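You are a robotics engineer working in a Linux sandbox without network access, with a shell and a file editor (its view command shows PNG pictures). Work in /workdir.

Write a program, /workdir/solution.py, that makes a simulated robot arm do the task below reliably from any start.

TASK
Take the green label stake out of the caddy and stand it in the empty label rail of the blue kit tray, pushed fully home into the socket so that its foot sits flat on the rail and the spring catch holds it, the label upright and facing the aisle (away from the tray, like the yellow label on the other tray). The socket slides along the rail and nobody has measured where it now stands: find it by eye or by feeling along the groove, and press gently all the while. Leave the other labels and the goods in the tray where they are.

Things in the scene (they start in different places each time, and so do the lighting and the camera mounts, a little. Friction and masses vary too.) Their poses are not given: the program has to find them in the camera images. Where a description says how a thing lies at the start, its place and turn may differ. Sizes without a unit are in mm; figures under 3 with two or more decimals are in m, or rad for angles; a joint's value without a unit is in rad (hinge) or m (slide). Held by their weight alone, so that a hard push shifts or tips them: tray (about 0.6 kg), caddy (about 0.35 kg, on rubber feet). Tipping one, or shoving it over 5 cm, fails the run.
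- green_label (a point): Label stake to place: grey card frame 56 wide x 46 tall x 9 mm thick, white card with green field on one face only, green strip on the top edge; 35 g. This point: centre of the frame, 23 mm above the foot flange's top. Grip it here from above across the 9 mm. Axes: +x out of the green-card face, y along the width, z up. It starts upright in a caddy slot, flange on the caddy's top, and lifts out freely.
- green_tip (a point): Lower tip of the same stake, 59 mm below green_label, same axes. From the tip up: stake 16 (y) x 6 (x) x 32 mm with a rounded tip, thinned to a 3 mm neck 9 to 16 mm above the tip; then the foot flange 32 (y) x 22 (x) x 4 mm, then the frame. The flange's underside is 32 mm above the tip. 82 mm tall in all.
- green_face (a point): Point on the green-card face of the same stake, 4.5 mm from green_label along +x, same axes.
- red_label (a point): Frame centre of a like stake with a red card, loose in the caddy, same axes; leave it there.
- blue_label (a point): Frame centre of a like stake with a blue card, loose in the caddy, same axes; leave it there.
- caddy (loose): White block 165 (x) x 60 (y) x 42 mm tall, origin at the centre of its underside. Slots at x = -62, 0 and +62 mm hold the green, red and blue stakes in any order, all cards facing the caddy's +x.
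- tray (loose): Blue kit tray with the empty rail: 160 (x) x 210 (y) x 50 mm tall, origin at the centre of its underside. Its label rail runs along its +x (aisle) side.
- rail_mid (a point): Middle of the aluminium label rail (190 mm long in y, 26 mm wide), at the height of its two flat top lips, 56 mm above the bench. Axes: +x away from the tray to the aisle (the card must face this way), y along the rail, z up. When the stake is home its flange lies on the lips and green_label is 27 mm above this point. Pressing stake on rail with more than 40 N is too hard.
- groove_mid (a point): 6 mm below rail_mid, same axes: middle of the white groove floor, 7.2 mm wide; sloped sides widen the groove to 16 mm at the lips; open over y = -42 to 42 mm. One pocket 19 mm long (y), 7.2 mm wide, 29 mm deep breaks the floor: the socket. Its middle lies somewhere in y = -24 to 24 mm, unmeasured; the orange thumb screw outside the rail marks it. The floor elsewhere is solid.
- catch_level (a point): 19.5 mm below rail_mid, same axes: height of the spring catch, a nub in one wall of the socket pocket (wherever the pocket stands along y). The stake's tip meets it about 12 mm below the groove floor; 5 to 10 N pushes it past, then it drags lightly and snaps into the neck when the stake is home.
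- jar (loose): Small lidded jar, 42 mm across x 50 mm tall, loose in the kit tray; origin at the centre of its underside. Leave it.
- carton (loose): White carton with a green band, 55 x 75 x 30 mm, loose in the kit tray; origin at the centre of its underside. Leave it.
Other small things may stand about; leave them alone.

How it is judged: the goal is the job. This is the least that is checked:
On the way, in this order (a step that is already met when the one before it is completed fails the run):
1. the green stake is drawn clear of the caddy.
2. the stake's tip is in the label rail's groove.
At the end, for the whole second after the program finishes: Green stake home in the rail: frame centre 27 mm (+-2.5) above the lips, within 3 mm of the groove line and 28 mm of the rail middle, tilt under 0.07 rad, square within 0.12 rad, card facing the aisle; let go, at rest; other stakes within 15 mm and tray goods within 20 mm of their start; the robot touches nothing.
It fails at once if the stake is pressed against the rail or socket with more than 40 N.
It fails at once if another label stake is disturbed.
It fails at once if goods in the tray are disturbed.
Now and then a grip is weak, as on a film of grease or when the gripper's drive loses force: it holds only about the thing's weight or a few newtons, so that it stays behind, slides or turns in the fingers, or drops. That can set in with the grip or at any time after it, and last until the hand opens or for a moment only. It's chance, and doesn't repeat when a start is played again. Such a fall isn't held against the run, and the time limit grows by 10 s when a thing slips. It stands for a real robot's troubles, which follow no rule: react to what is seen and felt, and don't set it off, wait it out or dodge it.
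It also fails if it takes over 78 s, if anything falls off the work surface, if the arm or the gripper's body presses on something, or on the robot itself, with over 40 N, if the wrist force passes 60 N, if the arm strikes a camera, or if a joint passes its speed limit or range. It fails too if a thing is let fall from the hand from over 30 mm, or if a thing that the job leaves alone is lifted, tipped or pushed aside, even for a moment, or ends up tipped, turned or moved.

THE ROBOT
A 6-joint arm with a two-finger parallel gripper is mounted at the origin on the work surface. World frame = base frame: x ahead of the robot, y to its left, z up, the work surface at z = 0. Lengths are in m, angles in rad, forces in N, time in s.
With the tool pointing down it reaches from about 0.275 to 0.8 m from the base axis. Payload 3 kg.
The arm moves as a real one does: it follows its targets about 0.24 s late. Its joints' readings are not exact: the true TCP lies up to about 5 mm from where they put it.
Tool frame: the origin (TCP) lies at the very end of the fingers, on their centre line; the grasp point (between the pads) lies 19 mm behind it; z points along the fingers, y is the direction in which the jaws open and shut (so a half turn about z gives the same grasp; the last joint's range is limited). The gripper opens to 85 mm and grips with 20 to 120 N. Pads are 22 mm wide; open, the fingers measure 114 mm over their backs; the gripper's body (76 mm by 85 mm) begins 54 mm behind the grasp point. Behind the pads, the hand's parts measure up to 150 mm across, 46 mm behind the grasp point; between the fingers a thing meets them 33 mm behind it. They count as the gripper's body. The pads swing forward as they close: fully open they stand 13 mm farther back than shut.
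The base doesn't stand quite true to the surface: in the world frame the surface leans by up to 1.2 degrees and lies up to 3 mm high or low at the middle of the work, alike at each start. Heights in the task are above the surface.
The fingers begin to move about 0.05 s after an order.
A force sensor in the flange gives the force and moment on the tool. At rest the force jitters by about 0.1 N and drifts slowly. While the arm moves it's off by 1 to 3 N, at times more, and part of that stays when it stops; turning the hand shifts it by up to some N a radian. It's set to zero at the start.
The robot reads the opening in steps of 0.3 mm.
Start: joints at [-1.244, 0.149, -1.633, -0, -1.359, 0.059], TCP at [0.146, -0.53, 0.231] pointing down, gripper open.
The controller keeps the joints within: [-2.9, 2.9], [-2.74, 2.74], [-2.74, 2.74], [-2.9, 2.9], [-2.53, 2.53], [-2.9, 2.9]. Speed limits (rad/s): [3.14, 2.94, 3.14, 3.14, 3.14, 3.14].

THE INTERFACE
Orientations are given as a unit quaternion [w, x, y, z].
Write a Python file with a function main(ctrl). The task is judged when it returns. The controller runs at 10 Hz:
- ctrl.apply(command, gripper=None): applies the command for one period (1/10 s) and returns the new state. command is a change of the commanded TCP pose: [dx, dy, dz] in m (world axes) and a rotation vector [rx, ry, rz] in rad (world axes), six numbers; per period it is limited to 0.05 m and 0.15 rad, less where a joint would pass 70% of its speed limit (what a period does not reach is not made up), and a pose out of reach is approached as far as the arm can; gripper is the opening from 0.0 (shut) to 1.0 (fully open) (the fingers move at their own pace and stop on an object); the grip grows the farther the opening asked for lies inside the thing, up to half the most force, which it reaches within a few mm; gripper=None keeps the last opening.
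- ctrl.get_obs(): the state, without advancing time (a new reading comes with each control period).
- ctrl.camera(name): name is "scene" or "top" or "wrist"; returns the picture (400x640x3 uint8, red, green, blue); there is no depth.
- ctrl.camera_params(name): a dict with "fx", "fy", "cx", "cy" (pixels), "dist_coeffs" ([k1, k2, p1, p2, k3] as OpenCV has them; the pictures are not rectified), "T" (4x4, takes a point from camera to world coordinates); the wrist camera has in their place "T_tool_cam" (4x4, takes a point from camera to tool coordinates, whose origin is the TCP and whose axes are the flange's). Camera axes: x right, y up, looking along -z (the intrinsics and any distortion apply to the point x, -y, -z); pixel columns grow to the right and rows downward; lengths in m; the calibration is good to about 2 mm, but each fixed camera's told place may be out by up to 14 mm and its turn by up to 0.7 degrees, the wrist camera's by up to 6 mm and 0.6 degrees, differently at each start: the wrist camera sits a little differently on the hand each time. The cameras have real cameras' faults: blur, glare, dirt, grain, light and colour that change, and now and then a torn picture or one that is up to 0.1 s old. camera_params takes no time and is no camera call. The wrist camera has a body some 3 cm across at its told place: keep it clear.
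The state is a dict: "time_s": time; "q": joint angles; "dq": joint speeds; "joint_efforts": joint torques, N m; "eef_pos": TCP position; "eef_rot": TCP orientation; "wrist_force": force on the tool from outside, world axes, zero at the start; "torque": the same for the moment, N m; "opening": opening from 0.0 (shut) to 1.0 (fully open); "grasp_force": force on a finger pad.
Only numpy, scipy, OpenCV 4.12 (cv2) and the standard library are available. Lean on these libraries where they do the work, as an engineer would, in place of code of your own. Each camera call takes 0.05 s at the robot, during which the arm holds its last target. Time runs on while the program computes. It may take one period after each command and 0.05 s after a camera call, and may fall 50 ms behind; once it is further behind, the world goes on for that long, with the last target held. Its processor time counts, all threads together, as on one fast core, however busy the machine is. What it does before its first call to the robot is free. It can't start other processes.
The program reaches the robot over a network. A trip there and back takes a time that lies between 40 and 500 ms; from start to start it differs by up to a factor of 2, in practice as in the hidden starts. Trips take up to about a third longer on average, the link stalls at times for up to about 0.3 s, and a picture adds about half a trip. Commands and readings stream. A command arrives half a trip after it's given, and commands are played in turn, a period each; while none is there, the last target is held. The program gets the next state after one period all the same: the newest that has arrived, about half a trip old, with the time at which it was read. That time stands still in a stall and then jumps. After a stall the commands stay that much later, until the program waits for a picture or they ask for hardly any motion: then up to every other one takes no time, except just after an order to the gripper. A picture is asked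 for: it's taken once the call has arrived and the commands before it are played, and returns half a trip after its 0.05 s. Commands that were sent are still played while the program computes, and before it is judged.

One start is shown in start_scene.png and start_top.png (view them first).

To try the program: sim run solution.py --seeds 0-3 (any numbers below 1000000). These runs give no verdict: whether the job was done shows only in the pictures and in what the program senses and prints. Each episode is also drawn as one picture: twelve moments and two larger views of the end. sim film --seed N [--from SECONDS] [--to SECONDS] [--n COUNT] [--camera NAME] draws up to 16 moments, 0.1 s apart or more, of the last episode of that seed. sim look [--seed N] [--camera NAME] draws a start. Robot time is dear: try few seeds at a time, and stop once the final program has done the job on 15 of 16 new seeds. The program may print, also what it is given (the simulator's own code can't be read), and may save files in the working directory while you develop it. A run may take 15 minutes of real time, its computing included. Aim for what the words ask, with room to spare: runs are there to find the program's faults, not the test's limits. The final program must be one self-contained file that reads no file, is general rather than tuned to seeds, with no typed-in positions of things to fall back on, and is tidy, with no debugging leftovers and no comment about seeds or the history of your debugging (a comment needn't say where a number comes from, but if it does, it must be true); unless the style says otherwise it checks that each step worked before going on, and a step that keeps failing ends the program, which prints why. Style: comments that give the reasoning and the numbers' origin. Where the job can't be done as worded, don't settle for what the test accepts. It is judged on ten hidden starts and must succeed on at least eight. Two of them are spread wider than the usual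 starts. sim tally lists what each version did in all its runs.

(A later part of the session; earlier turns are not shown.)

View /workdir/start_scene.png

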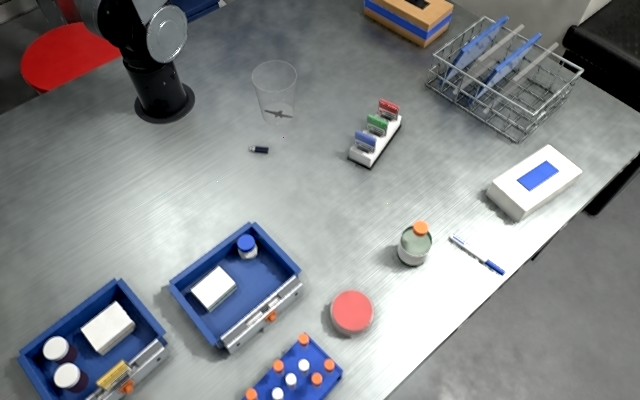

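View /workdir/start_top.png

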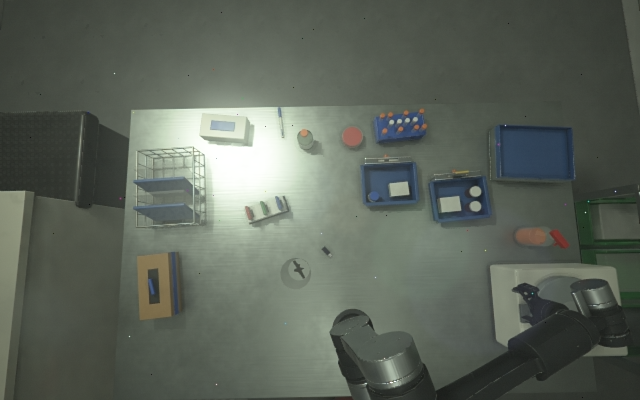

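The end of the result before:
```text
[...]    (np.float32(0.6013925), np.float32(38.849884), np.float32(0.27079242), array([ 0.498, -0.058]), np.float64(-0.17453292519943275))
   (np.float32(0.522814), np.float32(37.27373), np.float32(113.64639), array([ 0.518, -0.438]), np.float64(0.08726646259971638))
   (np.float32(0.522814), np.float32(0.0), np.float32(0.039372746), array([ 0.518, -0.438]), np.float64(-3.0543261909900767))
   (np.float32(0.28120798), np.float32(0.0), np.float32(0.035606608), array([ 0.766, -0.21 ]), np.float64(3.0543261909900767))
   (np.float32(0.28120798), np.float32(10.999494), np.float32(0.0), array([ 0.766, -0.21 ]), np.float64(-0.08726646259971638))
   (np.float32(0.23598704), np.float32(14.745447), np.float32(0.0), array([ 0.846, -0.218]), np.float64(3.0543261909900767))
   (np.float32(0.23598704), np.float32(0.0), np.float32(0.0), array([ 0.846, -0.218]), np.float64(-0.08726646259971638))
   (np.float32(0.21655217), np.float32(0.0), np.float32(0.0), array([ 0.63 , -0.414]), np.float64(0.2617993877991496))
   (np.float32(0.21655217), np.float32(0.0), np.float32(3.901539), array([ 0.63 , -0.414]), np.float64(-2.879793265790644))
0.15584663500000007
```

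```bash
cd /workdir; cat > e1b.py <<'E'
import pickle,time
class Robot:
    def __init__(s,c):
        s.c=c; s.o=c.get_obs(); s.cmd=s.T(); s.log=[]; s.shots=[]
    def T(s):
        return pose(Rot.from_quat(s.o['eef_rot'],scalar_first=True).as_matrix(),s.o['eef_pos'])
    def step(s,T=None,g=None):
        T=s.cmd if T is None else T
        d=np.r_[T[:3,3]-s.cmd[:3,3],Rot.from_matrix(T[:3,:3]@s.cmd[:3,:3].T).as_rotvec()]
        s.o=s.c.apply(d,g); s.cmd=T.copy(); s.log.append((s.cmd,s.o))
    def move(s,T,g=None,v=0.25,w=0.9):
        A=s.cmd.copy(); d=T[:3,3]-A[:3,3]; r=Rot.from_matrix(T[:3,:3]@A[:3,:3].T).as_rotvec()
        n=int(np.ceil(15*max(np.linalg.norm(d)/v,np.linalg.norm(r)/w,0.25)))
        for i in range(1,n+1):
            u=i/n; u=u*u*(3-2*u)
            s.step(pose(Rot.from_rotvec(u*r).as_matrix()@A[:3,:3],A[:3,3]+u*d),g)
    def wait(s,n,g=None):
        for i in range(n): s.step(None,g)
    def shot(s,name):
        s.wait(7); im=s.c.camera('wrist'); s.step(); s.shots.append((name,im,s.T(),s.o))
        print(name,s.o['time_s'],(s.T()[:3,3]-s.cmd[:3,3])*1e3,s.o['wrist_force'],s.o['opening'])
def main(ctrl):
    np.set_printoptions(precision=3,suppress=True)
    R=Robot(ctrl)
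    D={n:(ctrl.camera(n),ctrl.camera_params(n)) for n in ('scene','top','wrist')}
    v=[(colours(D[n][0]),D[n][1]) for n in ('scene','top')]
    _,g,a,_,_=find_caddy(v)
    f=max(find_tray(v),key=lambda f:f[0]*min(f[1],10)/(5+f[2])); ty=f[4]
    rail=np.r_[f[3],0]+rot_z(ty)@[0.093,0,0]
    yaw=ty+np.pi/2
    D['coarse']=(g,a,rail,ty)
    R.move(pose(down(yaw),rail+[0,0,.18]));R.shot('rail')
    R.move(pose(down(yaw),rail+[0,0,.09]));R.shot('rail')
    R.move(pose(down(yaw),rail+[0,0,.09]+down(yaw)@[-.05,-.021,0]));R.shot('rail')
    R.move(pose(down(yaw-np.pi/2),rail+[0,0,.09]+down(yaw-np.pi/2)@[-.05,-.021,0]));R.shot('rail')
    R.move(pose(down(yaw-np.pi/2),rail+[0,0,.18]))
    yaw=wrap(2*(a+np.pi/2))/2; g=np.r_[g,0]
    R.move(pose(down(yaw),g+[0,0,.18]));R.shot('caddy')
    R.move(pose(down(yaw),g+[0,0,.11]));R.shot('caddy')
    R.move(pose(down(yaw),g+[0,0,.11]+down(yaw)@[-.05,.03,0]));R.shot('caddy')
    R.move(pose(down(yaw),g+[0,0,.11]+down(yaw)@[-.05,-.07,0]));R.shot('caddy')
    R.move(pose(down(yaw+np.pi/2),g+[0,0,.11]+down(yaw+np.pi/2)@[-.05,-.02,0]));R.shot('caddy')
    R.wait(4,0.4);R.shot('f');R.wait(4,0.11);R.shot('f');R.wait(2,0.);R.shot('f')
    D['shots']=R.shots;D['log']=R.log
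    pickle.dump(D,open('d/e1_%d.pkl'%int(time.time()*1000%1e8),'wb'))
E
cat base.py e1b.py > e1.py; sim run e1.py --seeds 1-2
cat > show.py <<'E'
import pickle,sys,cv2,numpy as np
D=pickle.load(open(sys.argv[1],'rb'))
ims=[s[1] for s in D['shots']]
while len(ims)%3: ims.append(ims[0]*0)
cv2.imwrite(sys.argv[2],np.vstack([np.hstack(ims[i:i+3]) for i in range(0,len(ims),3)])[...,::-1])
E
i=1; for f in d/e1_*; do python3 show.py $f m$i.png; i=$((i+1)); done
```

View /workdir/m1.png

View /workdir/m2.png

```text
seed 1: ran (31.55 s, 0.17 s of it while the program computed)
  peaks (forces smoothed over 0.04 s; joint_speed as a share of its limit): {'wrist_N': 1.16, 'joint_speed': 0.29}
  printed:
    rail 6.9667 [ 0.062 -0.091  0.554] [-4.498  6.893  0.06 ] 1.0002927400468384
    rail 8.55 [ 0.111 -0.136  0.677] [-4.532  6.662  0.851] 1.0002927400468384
    rail 9.9417 [-0.359  0.081 -0.524] [-4.648  6.979  0.185] 1.0002927400468384
    rail 13.6583 [ 0.076 -0.311  0.553] [1.105 5.58  0.378] 1.0002927400468384
    caddy 17.9583 [ 0.161 -0.372  0.586] [ 1.756  3.031 -0.418] 1.0002927400468384
    caddy 19.45 [ 0.198 -0.351  0.688] [2.119 1.933 0.413] 1.0002927400468384
    caddy 20.85 [ 0.28  -0.379  0.49 ] [ 1.952  2.18  -0.102] 1.0002927400468384
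    caddy 22.45 [ 0.207 -0.461  0.635] [1.527 2.456 0.003] 1.0002927400468384
    caddy 26.1417 [-0.09  -0.093  0.505] [-1.158  7.636 -0.333] 1.0002927400468384
    f 27.5833 [-0.051 -0.09   0.544] [-1.331  7.645 -0.256] 0.4001170960187354
    f 28.975 [-0.052 -0.061  0.519] [-1.182  7.625 -0.096] 0.110480093676815
    f 30.1583 [-0.099 -0.079  0.522] [-1.265  7.7   -0.43 ] 0.0
seed 2: ran (30.09 s, 0.18 s of it while the program computed)
  peaks (forces smoothed over 0.04 s; joint_speed as a share of its limit): {'wrist_N': 1.16, 'joint_speed': 0.31}
  printed:
    rail 6.3167 [ 0.018 -0.131  0.533] [-2.05   0.956  0.247] 1.0002927400468384
    rail 7.9417 [ 0.084 -0.132  0.624] [-2.09   1.279 -0.17 ] 1.0002927400468384
    rail 9.35 [ 0.072 -0.043  0.504] [-1.374  1.661 -0.329] 1.0002927400468384
    rail 13.0667 [ 0.066 -0.233  0.538] [-0.149  0.406 -0.212] 1.0002927400468384
    caddy 16.2917 [-0.05  -0.352  0.518] [-0.684  1.586  0.359] 1.0002927400468384
    caddy 17.8083 [ 0.123 -0.214  0.679] [-0.526  1.649 -0.007] 1.0002927400468384
    caddy 19.2917 [ 0.048 -0.279  0.508] [-0.604  2.442 -0.157] 1.0002927400468384
    caddy 20.9 [ 0.161 -0.253  0.517] [-0.639  0.863 -0.081] 1.0002927400468384
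    caddy 24.6 [ 0.148 -0.644  0.616] [-2.251  1.258  0.383] 1.0002927400468384
    f 26.025 [-0.002 -0.187  0.51 ] [-2.128  1.107 -0.325] 0.4001170960187354
    f 27.475 [-0.01  -0.203  0.545] [-2.204  1.061 -0.326] 0.110480093676815
    f 28.6917 [-0.027 -0.214  0.544] [-2.221  0.993 -0.318] 0.0
seed 1 drawn, picture: /workdir/pics/film_4_1.png
seed 2 drawn, picture: /workdir/pics/film_4_2.png
2 run
```

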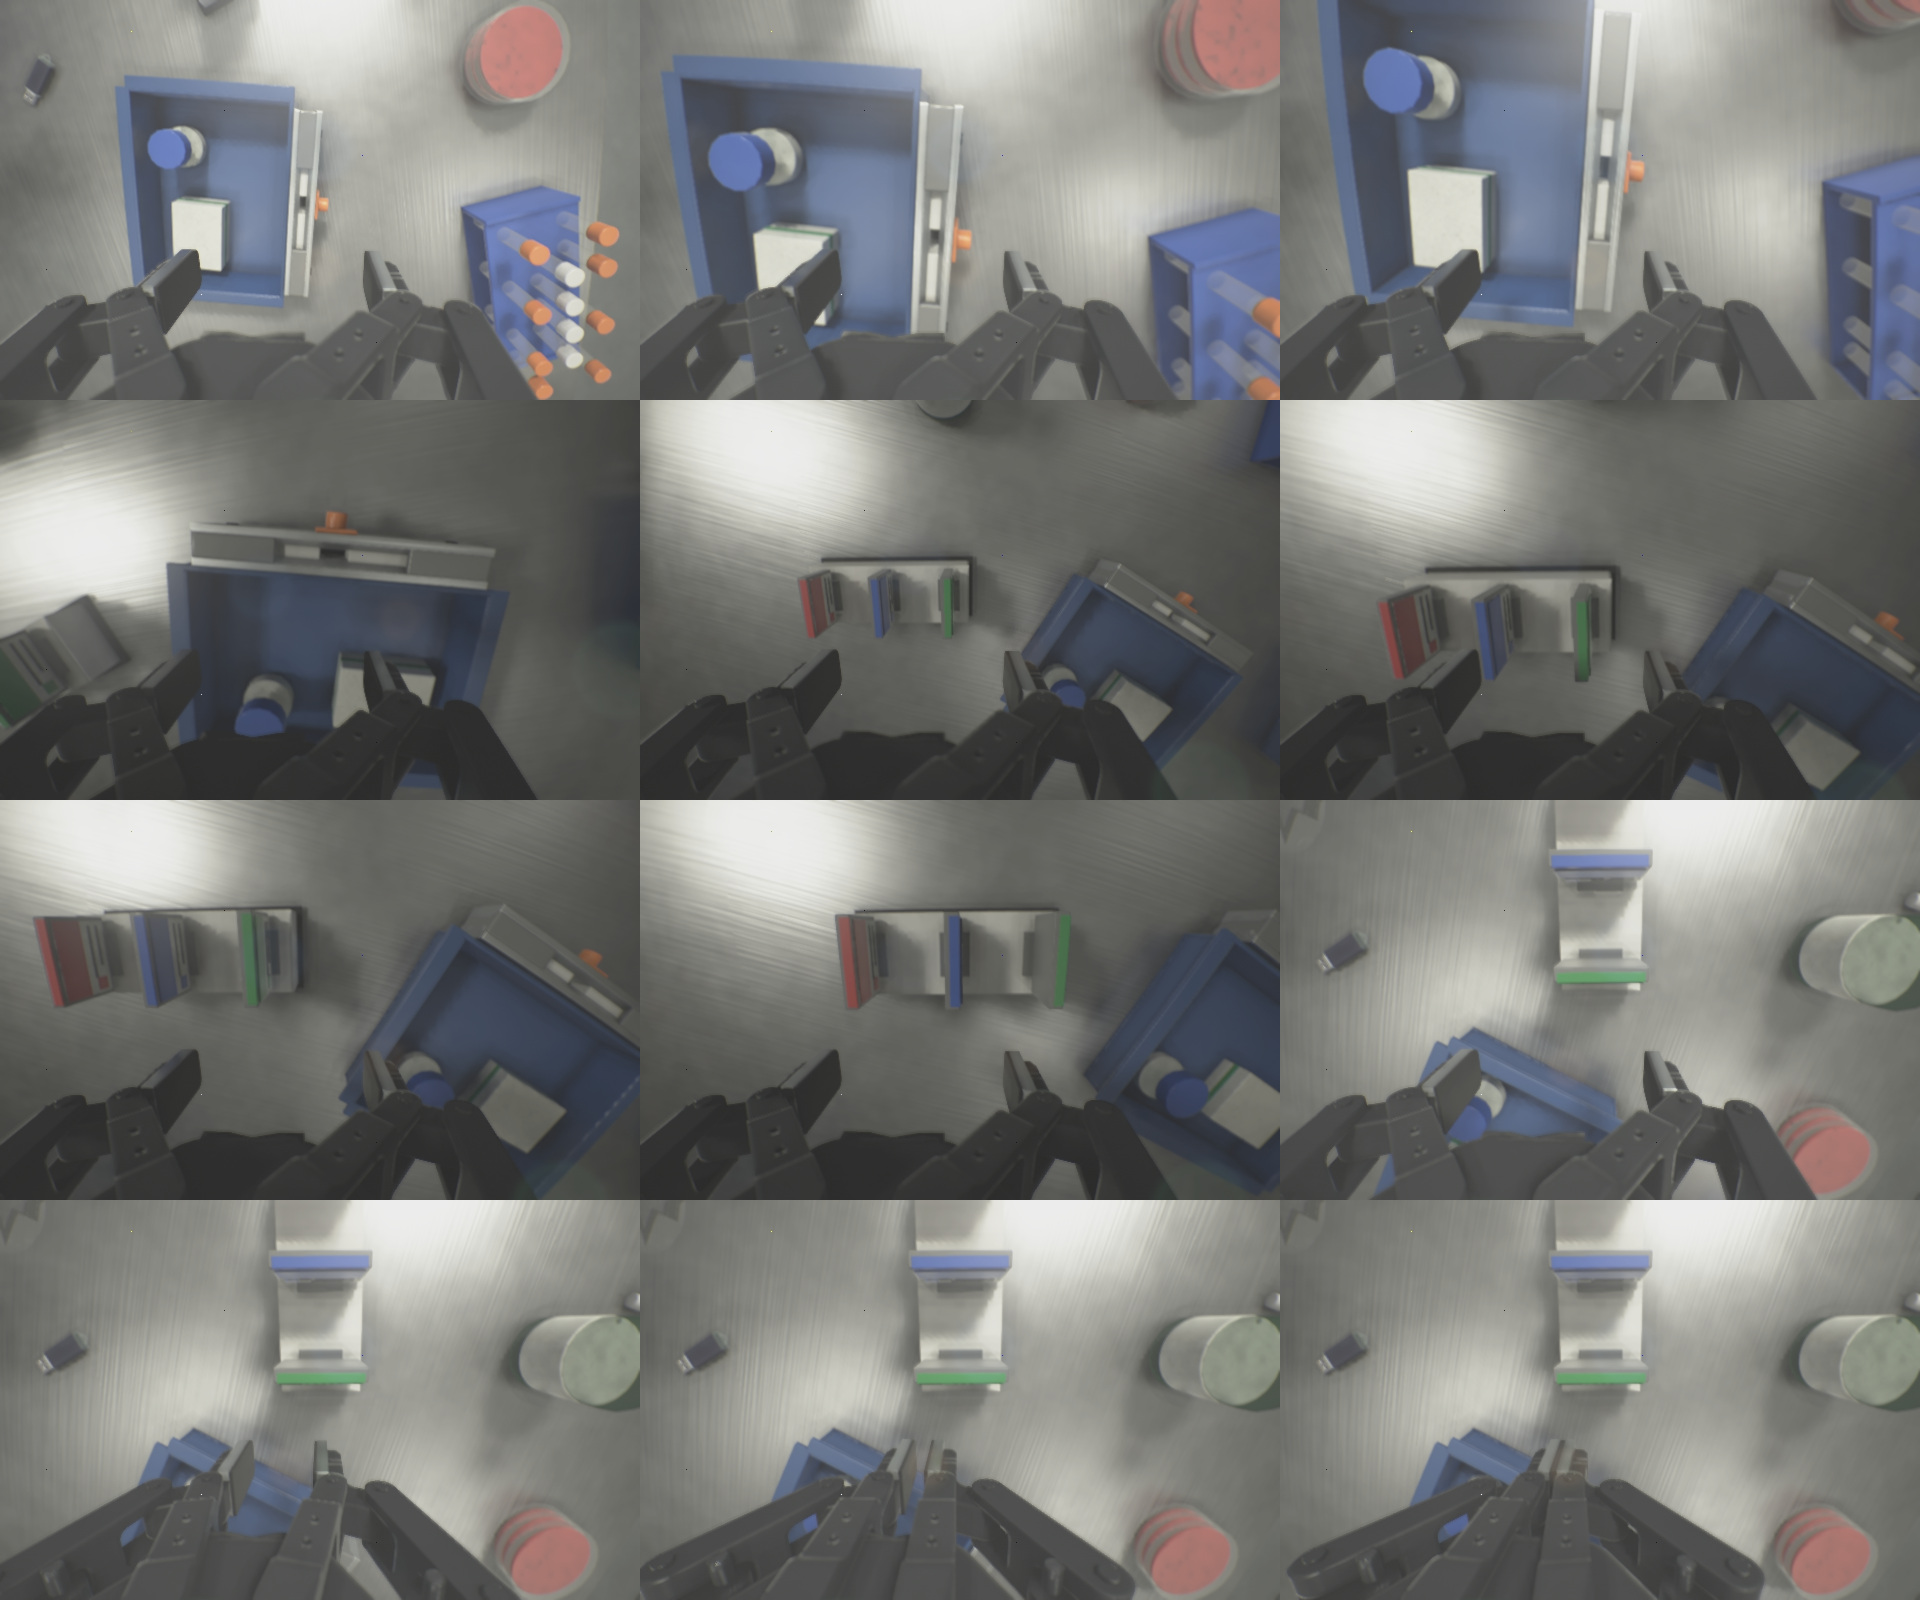

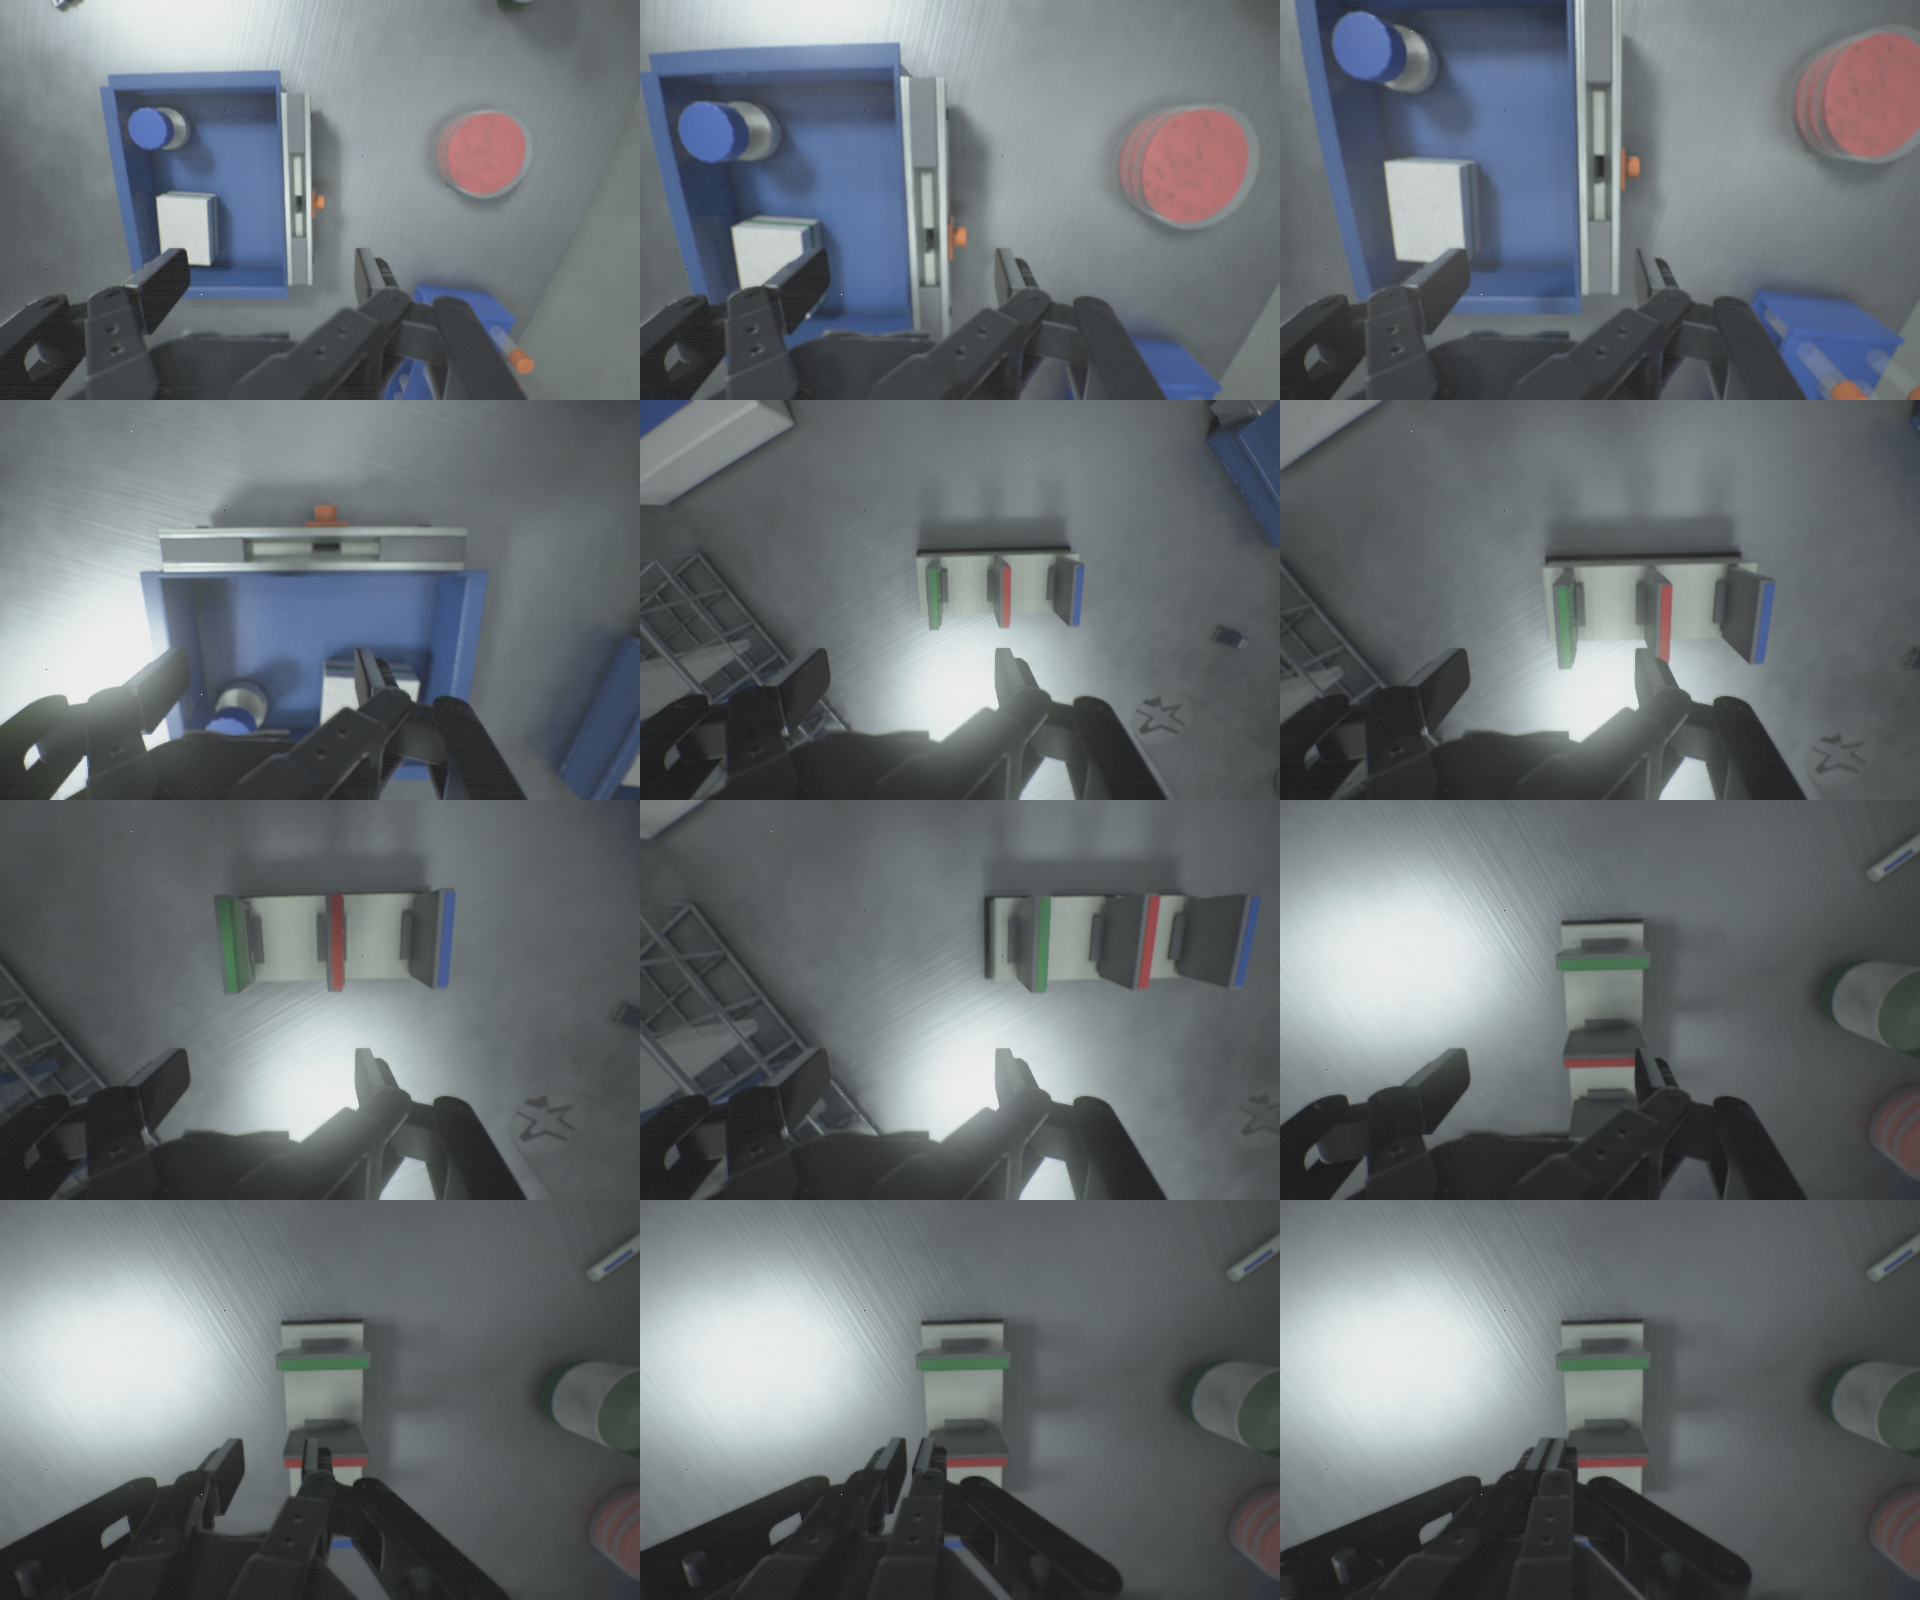

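```bash
cd /workdir; cat > t1.py <<'E'
import pickle,glob
from base import *
fs=sorted(glob.glob('d/e1*'))
rows=[];rows2=[]
for f in fs:
    D=pickle.load(open(f,'rb')); L=D['wrist'][1]; g,a,rail,ty=D['coarse']
    row=[]
    for n,im,T,o in D['shots'][:4]:
        X,Y=np.meshgrid(np.arange(-.04,.04,.00025),-np.arange(-.11,.11,.00025))
        P=np.stack([X,Y,X*0+.056],-1)@rot_z(ty).T+rail
        row.append(cv2.remap(im,project(L,T@L['T_tool_cam'],P).astype(np.float32),None,cv2.INTER_CUBIC))
    rows.append(np.hstack(row)); row=[]
    for n,im,T,o in D['shots'][4:9]:
        X,Y=np.meshgrid(np.arange(-.036,.036,.0002),-np.arange(-.05,.05,.0002))
        P=np.stack([X,Y,X*0+.092],-1)@down(wrap(2*(a+np.pi/2))/2).T@np.diag([1,1,-1.]); 
        P=np.stack([Y,-X,X*0+.092],-1)@rot_z(wrap(2*(a+np.pi/2))/2).T+np.r_[g,0]
        r=cv2.remap(im,project(L,T@L['T_tool_cam'],P).astype(np.float32),None,cv2.INTER_CUBIC)
        row.append(cv2.convertScaleAbs(r,alpha=1.6))
    rows2.append(np.hstack(row))
cv2.imwrite('m1.png',np.vstack(rows)[...,::-1]);cv2.imwrite('m2.png',np.vstack(rows2)[...,::-1])
E
python3 t1.py
```

View /workdir/m1.png

View /workdir/m2.png

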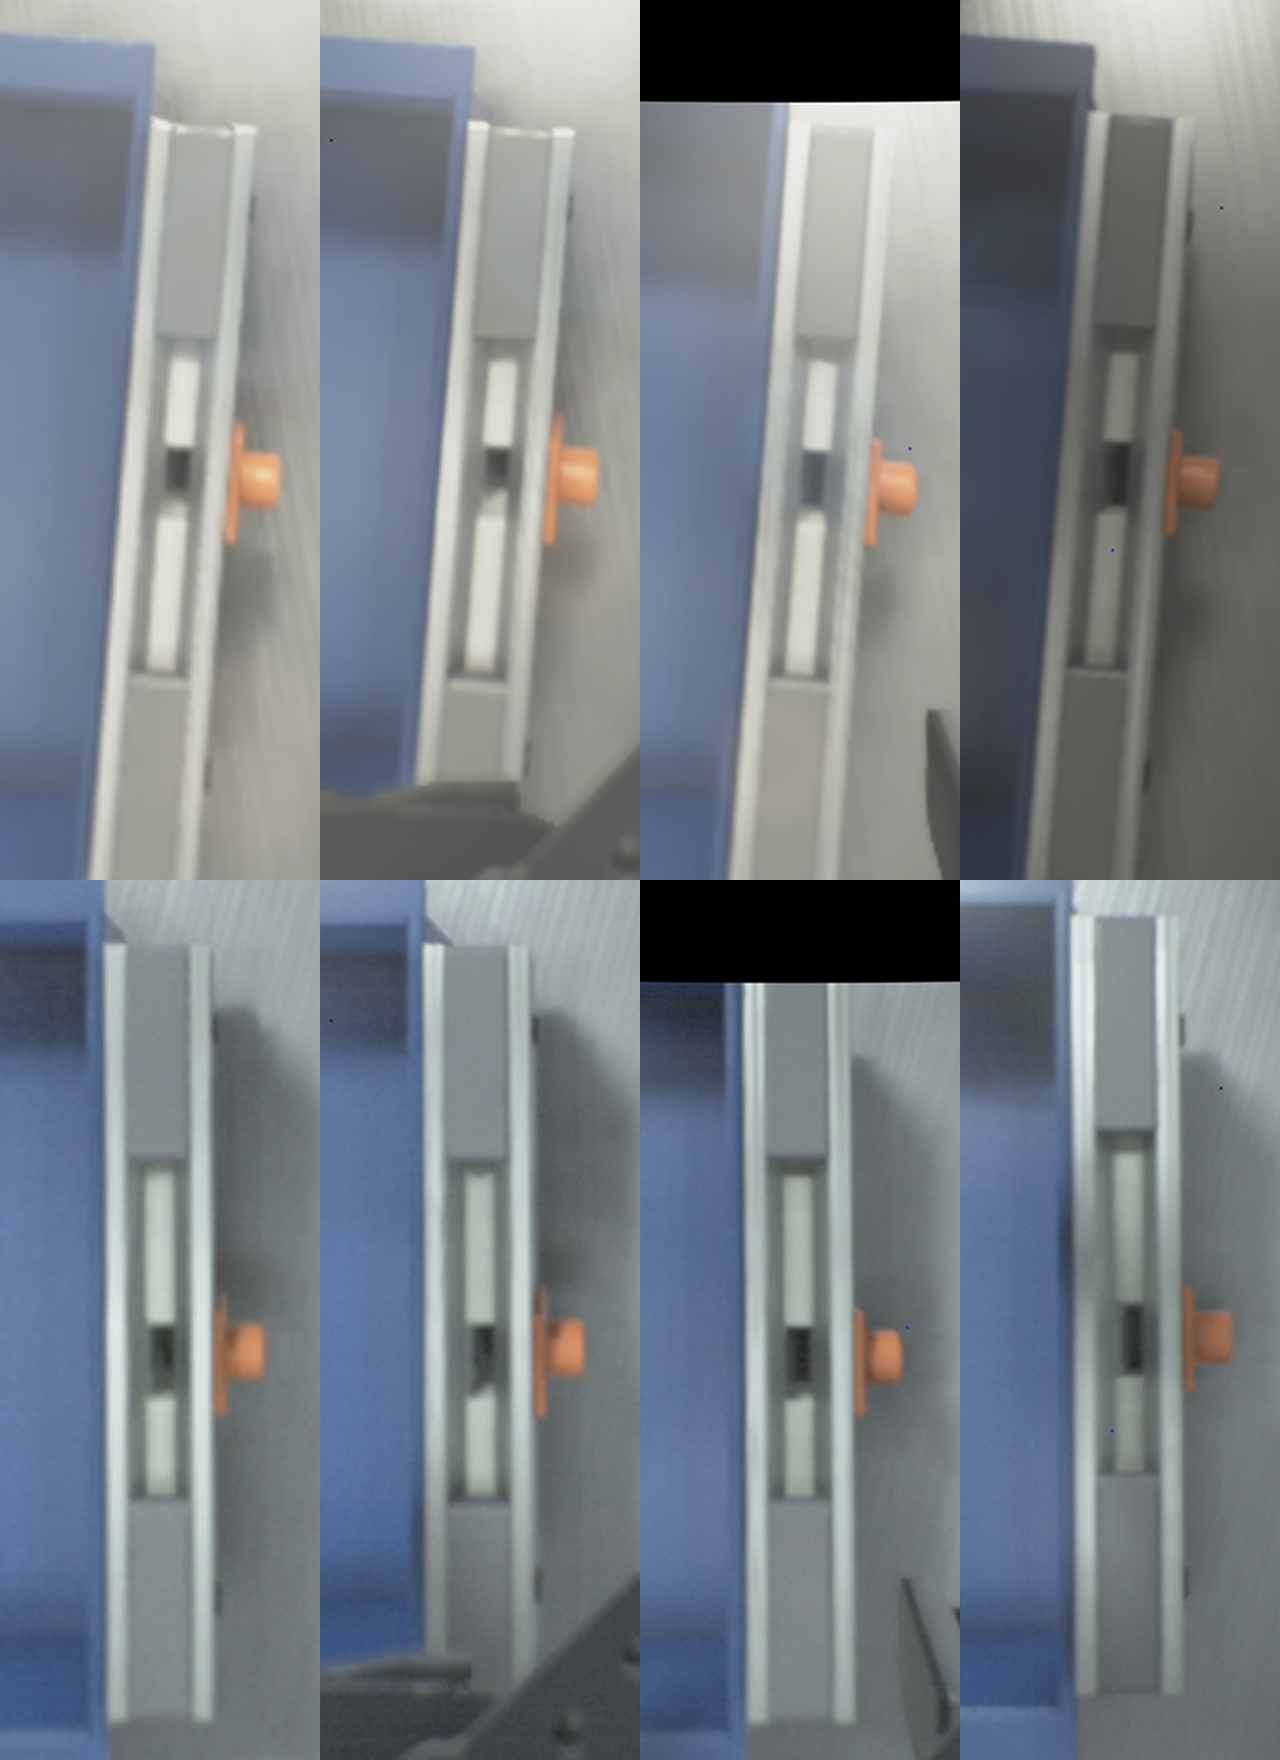

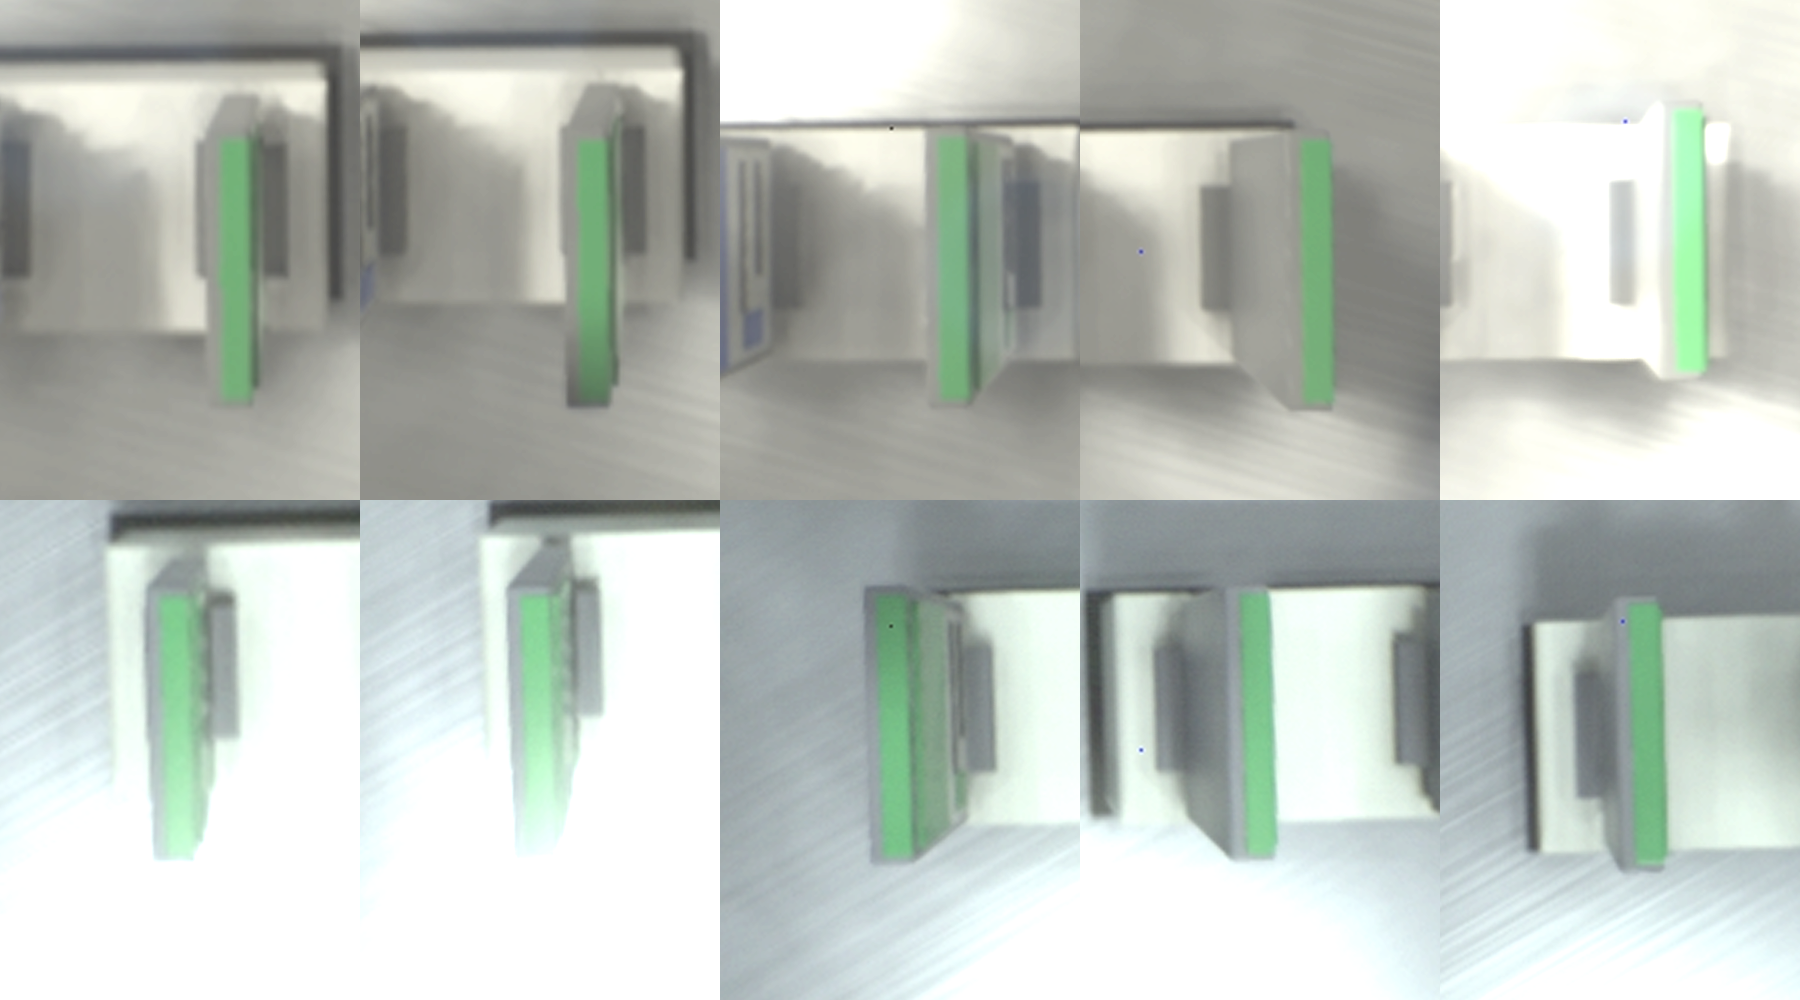

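```bash
cd /workdir; cat > t2.py <<'E'
import pickle,glob
from base import *
np.set_printoptions(precision=2,suppress=True,linewidth=200)
D=pickle.load(open(sorted(glob.glob('d/e1*'))[0],'rb'))
for c,o in D['log'][45:125]:
    R=Rot.from_quat(o['eef_rot'],scalar_first=True).as_matrix()
    print('%.3f'%o['time_s'],c[:3,3]*1e3,(o['eef_pos']-c[:3,3])*1e3,Rot.from_matrix(R@c[:3,:3].T).as_rotvec()*1e3,'%.3f'%np.abs(o['dq']).max(),o['wrist_force'])
E
python3 t2.py
```

```text
5.408 [589.59 -74.15 180.  ] [-4.74 -5.38  1.1 ] [ -0.01  -1.6  -29.04] 0.123 [-2.69  2.15  0.36]
5.508 [589.59 -74.15 180.  ] [-2.39 -2.99  0.65] [  0.    -0.8  -14.61] 0.077 [-3.1   1.21 -0.06]
5.608 [589.59 -74.15 180.  ] [-1.07 -1.62  0.52] [ 0.07 -0.43 -6.54] 0.038 [-2.33  1.43 -0.1 ]
5.692 [589.59 -74.15 180.  ] [-0.57 -1.15  0.58] [ 0.02 -0.39 -3.21] 0.020 [-2.15  1.4   0.17]
5.808 [589.59 -74.15 180.  ] [-0.21 -0.84  0.62] [ 0.03 -0.37 -1.04] 0.007 [-2.35  1.09  0.46]
5.900 [589.59 -74.15 180.  ] [-0.12 -0.74  0.61] [ 0.04 -0.26 -0.33] 0.004 [-2.5   1.21  0.5 ]
6.017 [589.59 -74.15 180.  ] [-0.05 -0.67  0.63] [ 0.01 -0.24  0.07] 0.003 [-2.54  1.19  0.46]
6.317 [589.59 -74.15 180.  ] [ 0.02 -0.13  0.53] [ 1.52 -0.27 -0.14] 0.002 [-2.05  0.96  0.25]
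6.425 [589.59 -74.15 173.33] [ 0.04 -0.12  7.23] [ 1.54 -0.3  -0.14] 0.003 [-1.97  0.92  0.25]
6.525 [589.59 -74.15 156.67] [ 0.04 -0.1  23.85] [ 1.58 -0.29 -0.18] 0.003 [-2.07  0.94  0.26]
6.625 [589.59 -74.15 135.  ] [-0.09 -0.04 44.76] [ 1.69  1.01 -0.08] 0.024 [-2.28  1.08  0.59]
6.725 [589.59 -74.15 113.33] [ 2.01 -0.2  62.49] [ 1.33 -2.94 -0.04] 0.238 [-1.33  2.47  0.65]
6.833 [589.59 -74.15  96.67] [ 2.82 -0.28 64.51] [ 1.17 -5.53 -0.14] 0.303 [-1.42  1.27  1.23]
6.933 [589.59 -74.15  90.  ] [ 1.46 -0.17 51.8 ] [ 1.38 -1.73 -0.13] 0.342 [-2.    1.73  1.2 ]
7.033 [589.59 -74.15  90.  ] [ 1.08 -0.18 32.82] [ 1.51 -0.27 -0.27] 0.321 [-2.39  2.15  0.02]
7.125 [589.59 -74.15  90.  ] [ 0.77 -0.17 18.39] [ 1.5   0.59 -0.24] 0.240 [-1.15  1.86  0.04]
7.225 [589.59 -74.15  90.  ] [ 0.18 -0.09  8.3 ] [ 1.61  1.5  -0.29] 0.123 [-2.32  1.41 -0.56]
7.317 [589.59 -74.15  90.  ] [ 0.08 -0.1   4.2 ] [ 1.55  1.02 -0.3 ] 0.061 [-3.03  1.2  -0.17]
7.433 [589.59 -74.15  90.  ] [ 0.43 -0.13  2.45] [ 1.41 -0.65 -0.31] 0.024 [-1.94  1.64  0.33]
7.525 [589.59 -74.15  90.  ] [ 0.39 -0.14  1.79] [ 1.4  -0.96  0.04] 0.027 [-1.95  1.77  0.48]
7.625 [589.59 -74.15  90.  ] [ 0.31 -0.12  1.32] [ 1.42 -0.94  0.25] 0.007 [-2.46  1.58  0.12]
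7.942 [589.59 -74.15  90.  ] [ 0.08 -0.13  0.62] [ 1.47 -0.37  0.19] 0.003 [-2.09  1.28 -0.17]
8.042 [585.   -81.27  90.  ] [4.63 7.04 0.57] [ 1.45 -0.25  0.34] 0.002 [-2.07  1.51  0.04]
8.125 [574.91 -96.95  90.  ] [14.69 22.68  0.56] [ 1.45 -0.25  0.23] 0.010 [-1.93  1.6   0.5 ]
8.242 [ 564.81 -112.62   90.  ] [23.06 38.46 -1.19] [1.66 2.47 5.02] 0.086 [-2.04  2.57  0.21]
8.333 [ 560.22 -119.74   90.  ] [22.74 41.05 -4.25] [2.14 7.67 8.77] 0.167 [-1.4   2.34 -0.33]
8.442 [ 560.22 -119.74   90.  ] [14.65 27.76 -3.95] [2.27 7.54 6.86] 0.255 [-0.79  1.06 -0.58]
8.533 [ 560.22 -119.74   90.  ] [ 8.35 15.59 -1.8 ] [1.98 4.06 2.88] 0.215 [-1.59  1.68  0.15]
8.642 [ 560.22 -119.74   90.  ] [3.63 6.07 0.02] [ 1.59  0.9  -0.54] 0.112 [-1.46  0.33  0.08]
8.742 [ 560.22 -119.74   90.  ] [1.72 2.14 0.56] [ 1.4  -0.26 -1.2 ] 0.044 [-1.49  1.44 -0.79]
8.842 [ 560.22 -119.74   90.  ] [0.79 0.72 0.47] [ 1.44 -0.13 -0.83] 0.017 [-1.65  1.31  0.3 ]
8.933 [ 560.22 -119.74   90.  ] [0.42 0.32 0.39] [ 1.47 -0.09 -0.41] 0.014 [-1.1   1.67 -0.34]
9.042 [ 560.22 -119.74   90.  ] [0.23 0.17 0.44] [ 1.45 -0.12  0.07] 0.005 [-1.29  1.46 -0.22]
9.350 [ 560.22 -119.74   90.  ] [ 0.07 -0.04  0.5 ] [ 1.41 -0.24  0.06] 0.003 [-1.37  1.66 -0.33]
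9.442 [ 560.16 -119.44   90.  ] [ 0.09 -0.39  0.48] [ 1.4  -0.15  6.23] 0.003 [-1.51  1.46 -0.17]
9.550 [ 559.97 -118.57   90.  ] [ 0.31 -1.28  0.54] [ 1.42 -0.24 24.43] 0.002 [-1.74  1.61 -0.14]
9.617 [ 559.67 -117.17   90.  ] [ 0.59 -2.67  0.51] [ 1.43 -0.3  53.71] 0.004 [-1.66  1.53 -0.2 ]
9.750 [ 559.26 -115.3    90.  ] [ 0.72 -4.5   0.49] [ 1.47 -0.13 81.88] 0.150 [-1.63  1.53  0.15]
9.842 [ 558.76 -112.98   90.  ] [ 0.83 -6.74  0.51] [  1.55   0.04 113.7 ] 0.186 [-1.97  1.6  -0.19]
9.950 [ 558.18 -110.28   90.  ] [ 0.96 -9.39  0.5 ] [  1.51   0.09 145.42] 0.276 [-1.98  1.67 -0.59]
10.042 [ 557.52 -107.24   90.  ] [  1.42 -12.41   0.52] [  1.21  -1.01 178.97] 0.372 [-1.9   2.17  0.41]
10.150 [ 556.79 -103.9    90.  ] [  1.45 -14.48   0.48] [  1.32  -0.84 203.43] 0.487 [-2.12  1.15 -0.6 ]
10.250 [ 556.02 -100.31   90.  ] [  1.72 -15.77   0.49] [  1.23  -0.92 228.49] 0.575 [-1.97  0.24 -0.31]
10.350 [555.19 -96.51  90.  ] [  1.97 -16.83   0.48] [  1.25  -1.01 249.77] 0.656 [-1.91  1.29 -0.45]
10.450 [554.34 -92.56  90.  ] [  2.18 -17.64   0.48] [  1.24  -1.07 267.61] 0.727 [-1.76  1.45 -0.27]
10.550 [553.46 -88.49  90.  ] [  2.36 -18.33   0.53] [  1.19  -1.23 281.9 ] 0.779 [-1.29  1.43 -0.32]
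10.633 [552.56 -84.35  90.  ] [  2.61 -19.47   0.5 ] [  1.15  -1.21 305.62] 0.823 [-1.05  1.46 -1.32]
10.742 [551.66 -80.18  90.  ] [  2.67 -19.45   0.51] [  1.14  -1.35 306.84] 0.866 [-0.95  1.19 -0.39]
10.850 [550.76 -76.04  90.  ] [  2.65 -19.3    0.49] [  1.17  -1.33 303.86] 0.894 [-1.61  0.77  0.01]
10.950 [549.88 -71.97  90.  ] [  2.7  -19.28   0.48] [  1.11  -1.43 304.22] 0.912 [-0.67  1.05 -0.03]
11.050 [549.02 -68.02  90.  ] [  2.64 -19.08   0.46] [  1.14  -1.38 301.11] 0.922 [-0.84  2.26  0.65]
11.150 [548.2  -64.22  90.  ] [  2.65 -18.75   0.49] [  1.12  -1.56 294.44] 0.918 [-1.    2.14 -0.5 ]
11.242 [547.42 -60.63  90.  ] [  2.68 -18.56   0.55] [  1.11  -1.71 291.4 ] 0.902 [-1.14  1.19  0.31]
11.350 [546.7  -57.29  90.  ] [  2.49 -17.51   0.48] [  1.08  -1.62 270.9 ] 0.879 [-1.25  1.29 -0.84]
11.433 [546.04 -54.25  90.  ] [  2.45 -17.33   0.5 ] [  1.09  -1.67 267.1 ] 0.851 [-0.4   1.7   0.04]
11.542 [545.46 -51.55  90.  ] [  2.18 -15.94   0.5 ] [  1.15  -1.64 239.65] 0.803 [-0.61  0.71  0.12]
11.642 [544.96 -49.23  90.  ] [  1.94 -14.71   0.51] [  1.2   -1.64 215.22] 0.754 [-0.48  1.07 -0.6 ]
11.750 [544.55 -47.36  90.  ] [  1.66 -13.09   0.53] [  1.23  -1.74 181.95] 0.683 [0.52 1.47 0.51]
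11.842 [544.25 -45.96  90.  ] [  1.38 -11.78   0.5 ] [  1.23  -1.63 155.85] 0.611 [ 0.2   0.81 -0.34]
11.933 [544.06 -45.09  90.  ] [  1.11 -10.28   0.52] [  1.23  -1.7  124.99] 0.533 [-0.09  1.21  0.59]
12.050 [543.99 -44.79  90.  ] [ 0.61 -8.01  0.52] [ 1.36 -1.61 78.84] 0.426 [ 0.3   0.79 -0.27]
12.150 [543.99 -44.79  90.  ] [ 0.29 -6.33  0.54] [ 1.31 -1.66 44.23] 0.316 [ 0.12  1.74 -0.27]
12.233 [543.99 -44.79  90.  ] [ 0.07 -5.13  0.54] [ 1.35 -1.59 23.35] 0.226 [0.82 0.44 0.16]
12.350 [543.99 -44.79  90.  ] [-0.04 -2.99  0.52] [ 1.39 -1.38  7.81] 0.111 [0.53 0.68 0.16]
12.442 [543.99 -44.79  90.  ] [ 0.01 -1.61  0.54] [ 1.39 -1.37  2.8 ] 0.056 [ 0.34  0.67 -0.14]
12.550 [543.99 -44.79  90.  ] [ 0.03 -0.72  0.5 ] [ 0.91 -1.24  0.85] 0.025 [ 0.06  0.45 -0.38]
12.650 [543.99 -44.79  90.  ] [ 0.06 -0.6   0.54] [-0.18 -1.18  0.58] 0.013 [-0.21  0.48 -0.13]
12.742 [543.99 -44.79  90.  ] [ 0.04 -0.4   0.52] [-0.26 -1.08  0.35] 0.005 [-0.05  0.65 -0.02]
13.067 [543.99 -44.79  90.  ] [ 0.07 -0.23  0.54] [-0.19 -1.16  0.06] 0.002 [-0.15  0.41 -0.21]
13.175 [546.52 -46.41  94.99] [-2.5   1.43 -4.49] [-0.16 -1.06  0.11] 0.002 [-0.21  0.4   0.06]
13.283 [553.03 -50.61 107.84] [ -9.     5.61 -17.32] [-0.15 -1.12  0.01] 0.005 [-0.1   0.33 -0.06]
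13.383 [561.94 -56.34 125.42] [-17.89  11.35 -34.88] [-0.18 -1.12  0.08] 0.012 [-0.33  0.27 -0.23]
13.458 [571.64 -62.59 144.58] [-27.15  17.6  -51.59] [-0.1   1.65  0.84] 0.206 [-0.88  0.66 -0.93]
13.583 [580.55 -68.33 162.16] [-27.75  21.02 -53.24] [-0.13  0.1   5.78] 0.366 [-0.7   0.59 -1.65]
13.675 [587.06 -72.52 175.01] [-25.25  20.63 -49.69] [-0.37 -5.66  5.51] 0.406 [ 0.37  0.95 -0.78]
13.775 [589.59 -74.15 180.  ] [-18.46  16.77 -35.57] [ -0.67 -10.24   5.08] 0.431 [0.16 1.45 0.31]
13.883 [589.03 -71.14 180.  ] [ -9.04   8.22 -17.89] [ -0.82 -11.93  -0.79] 0.372 [-0.3   1.61  0.23]
13.967 [587.47 -62.67 180.  ] [-2.54 -3.57 -7.99] [ -0.82 -12.16 -16.61] 0.265 [-0.36  1.89  0.5 ]
14.075 [585.05 -49.59 180.  ] [  2.93 -19.27  -1.59] [ -0.58  -9.15 -40.17] 0.111 [0.29 0.96 0.27]
14.175 [581.94 -32.73 180.  ] [  5.93 -36.23  -0.52] [ -0.3   -4.77 -68.75] 0.044 [ 0.7   1.58 -0.08]
```

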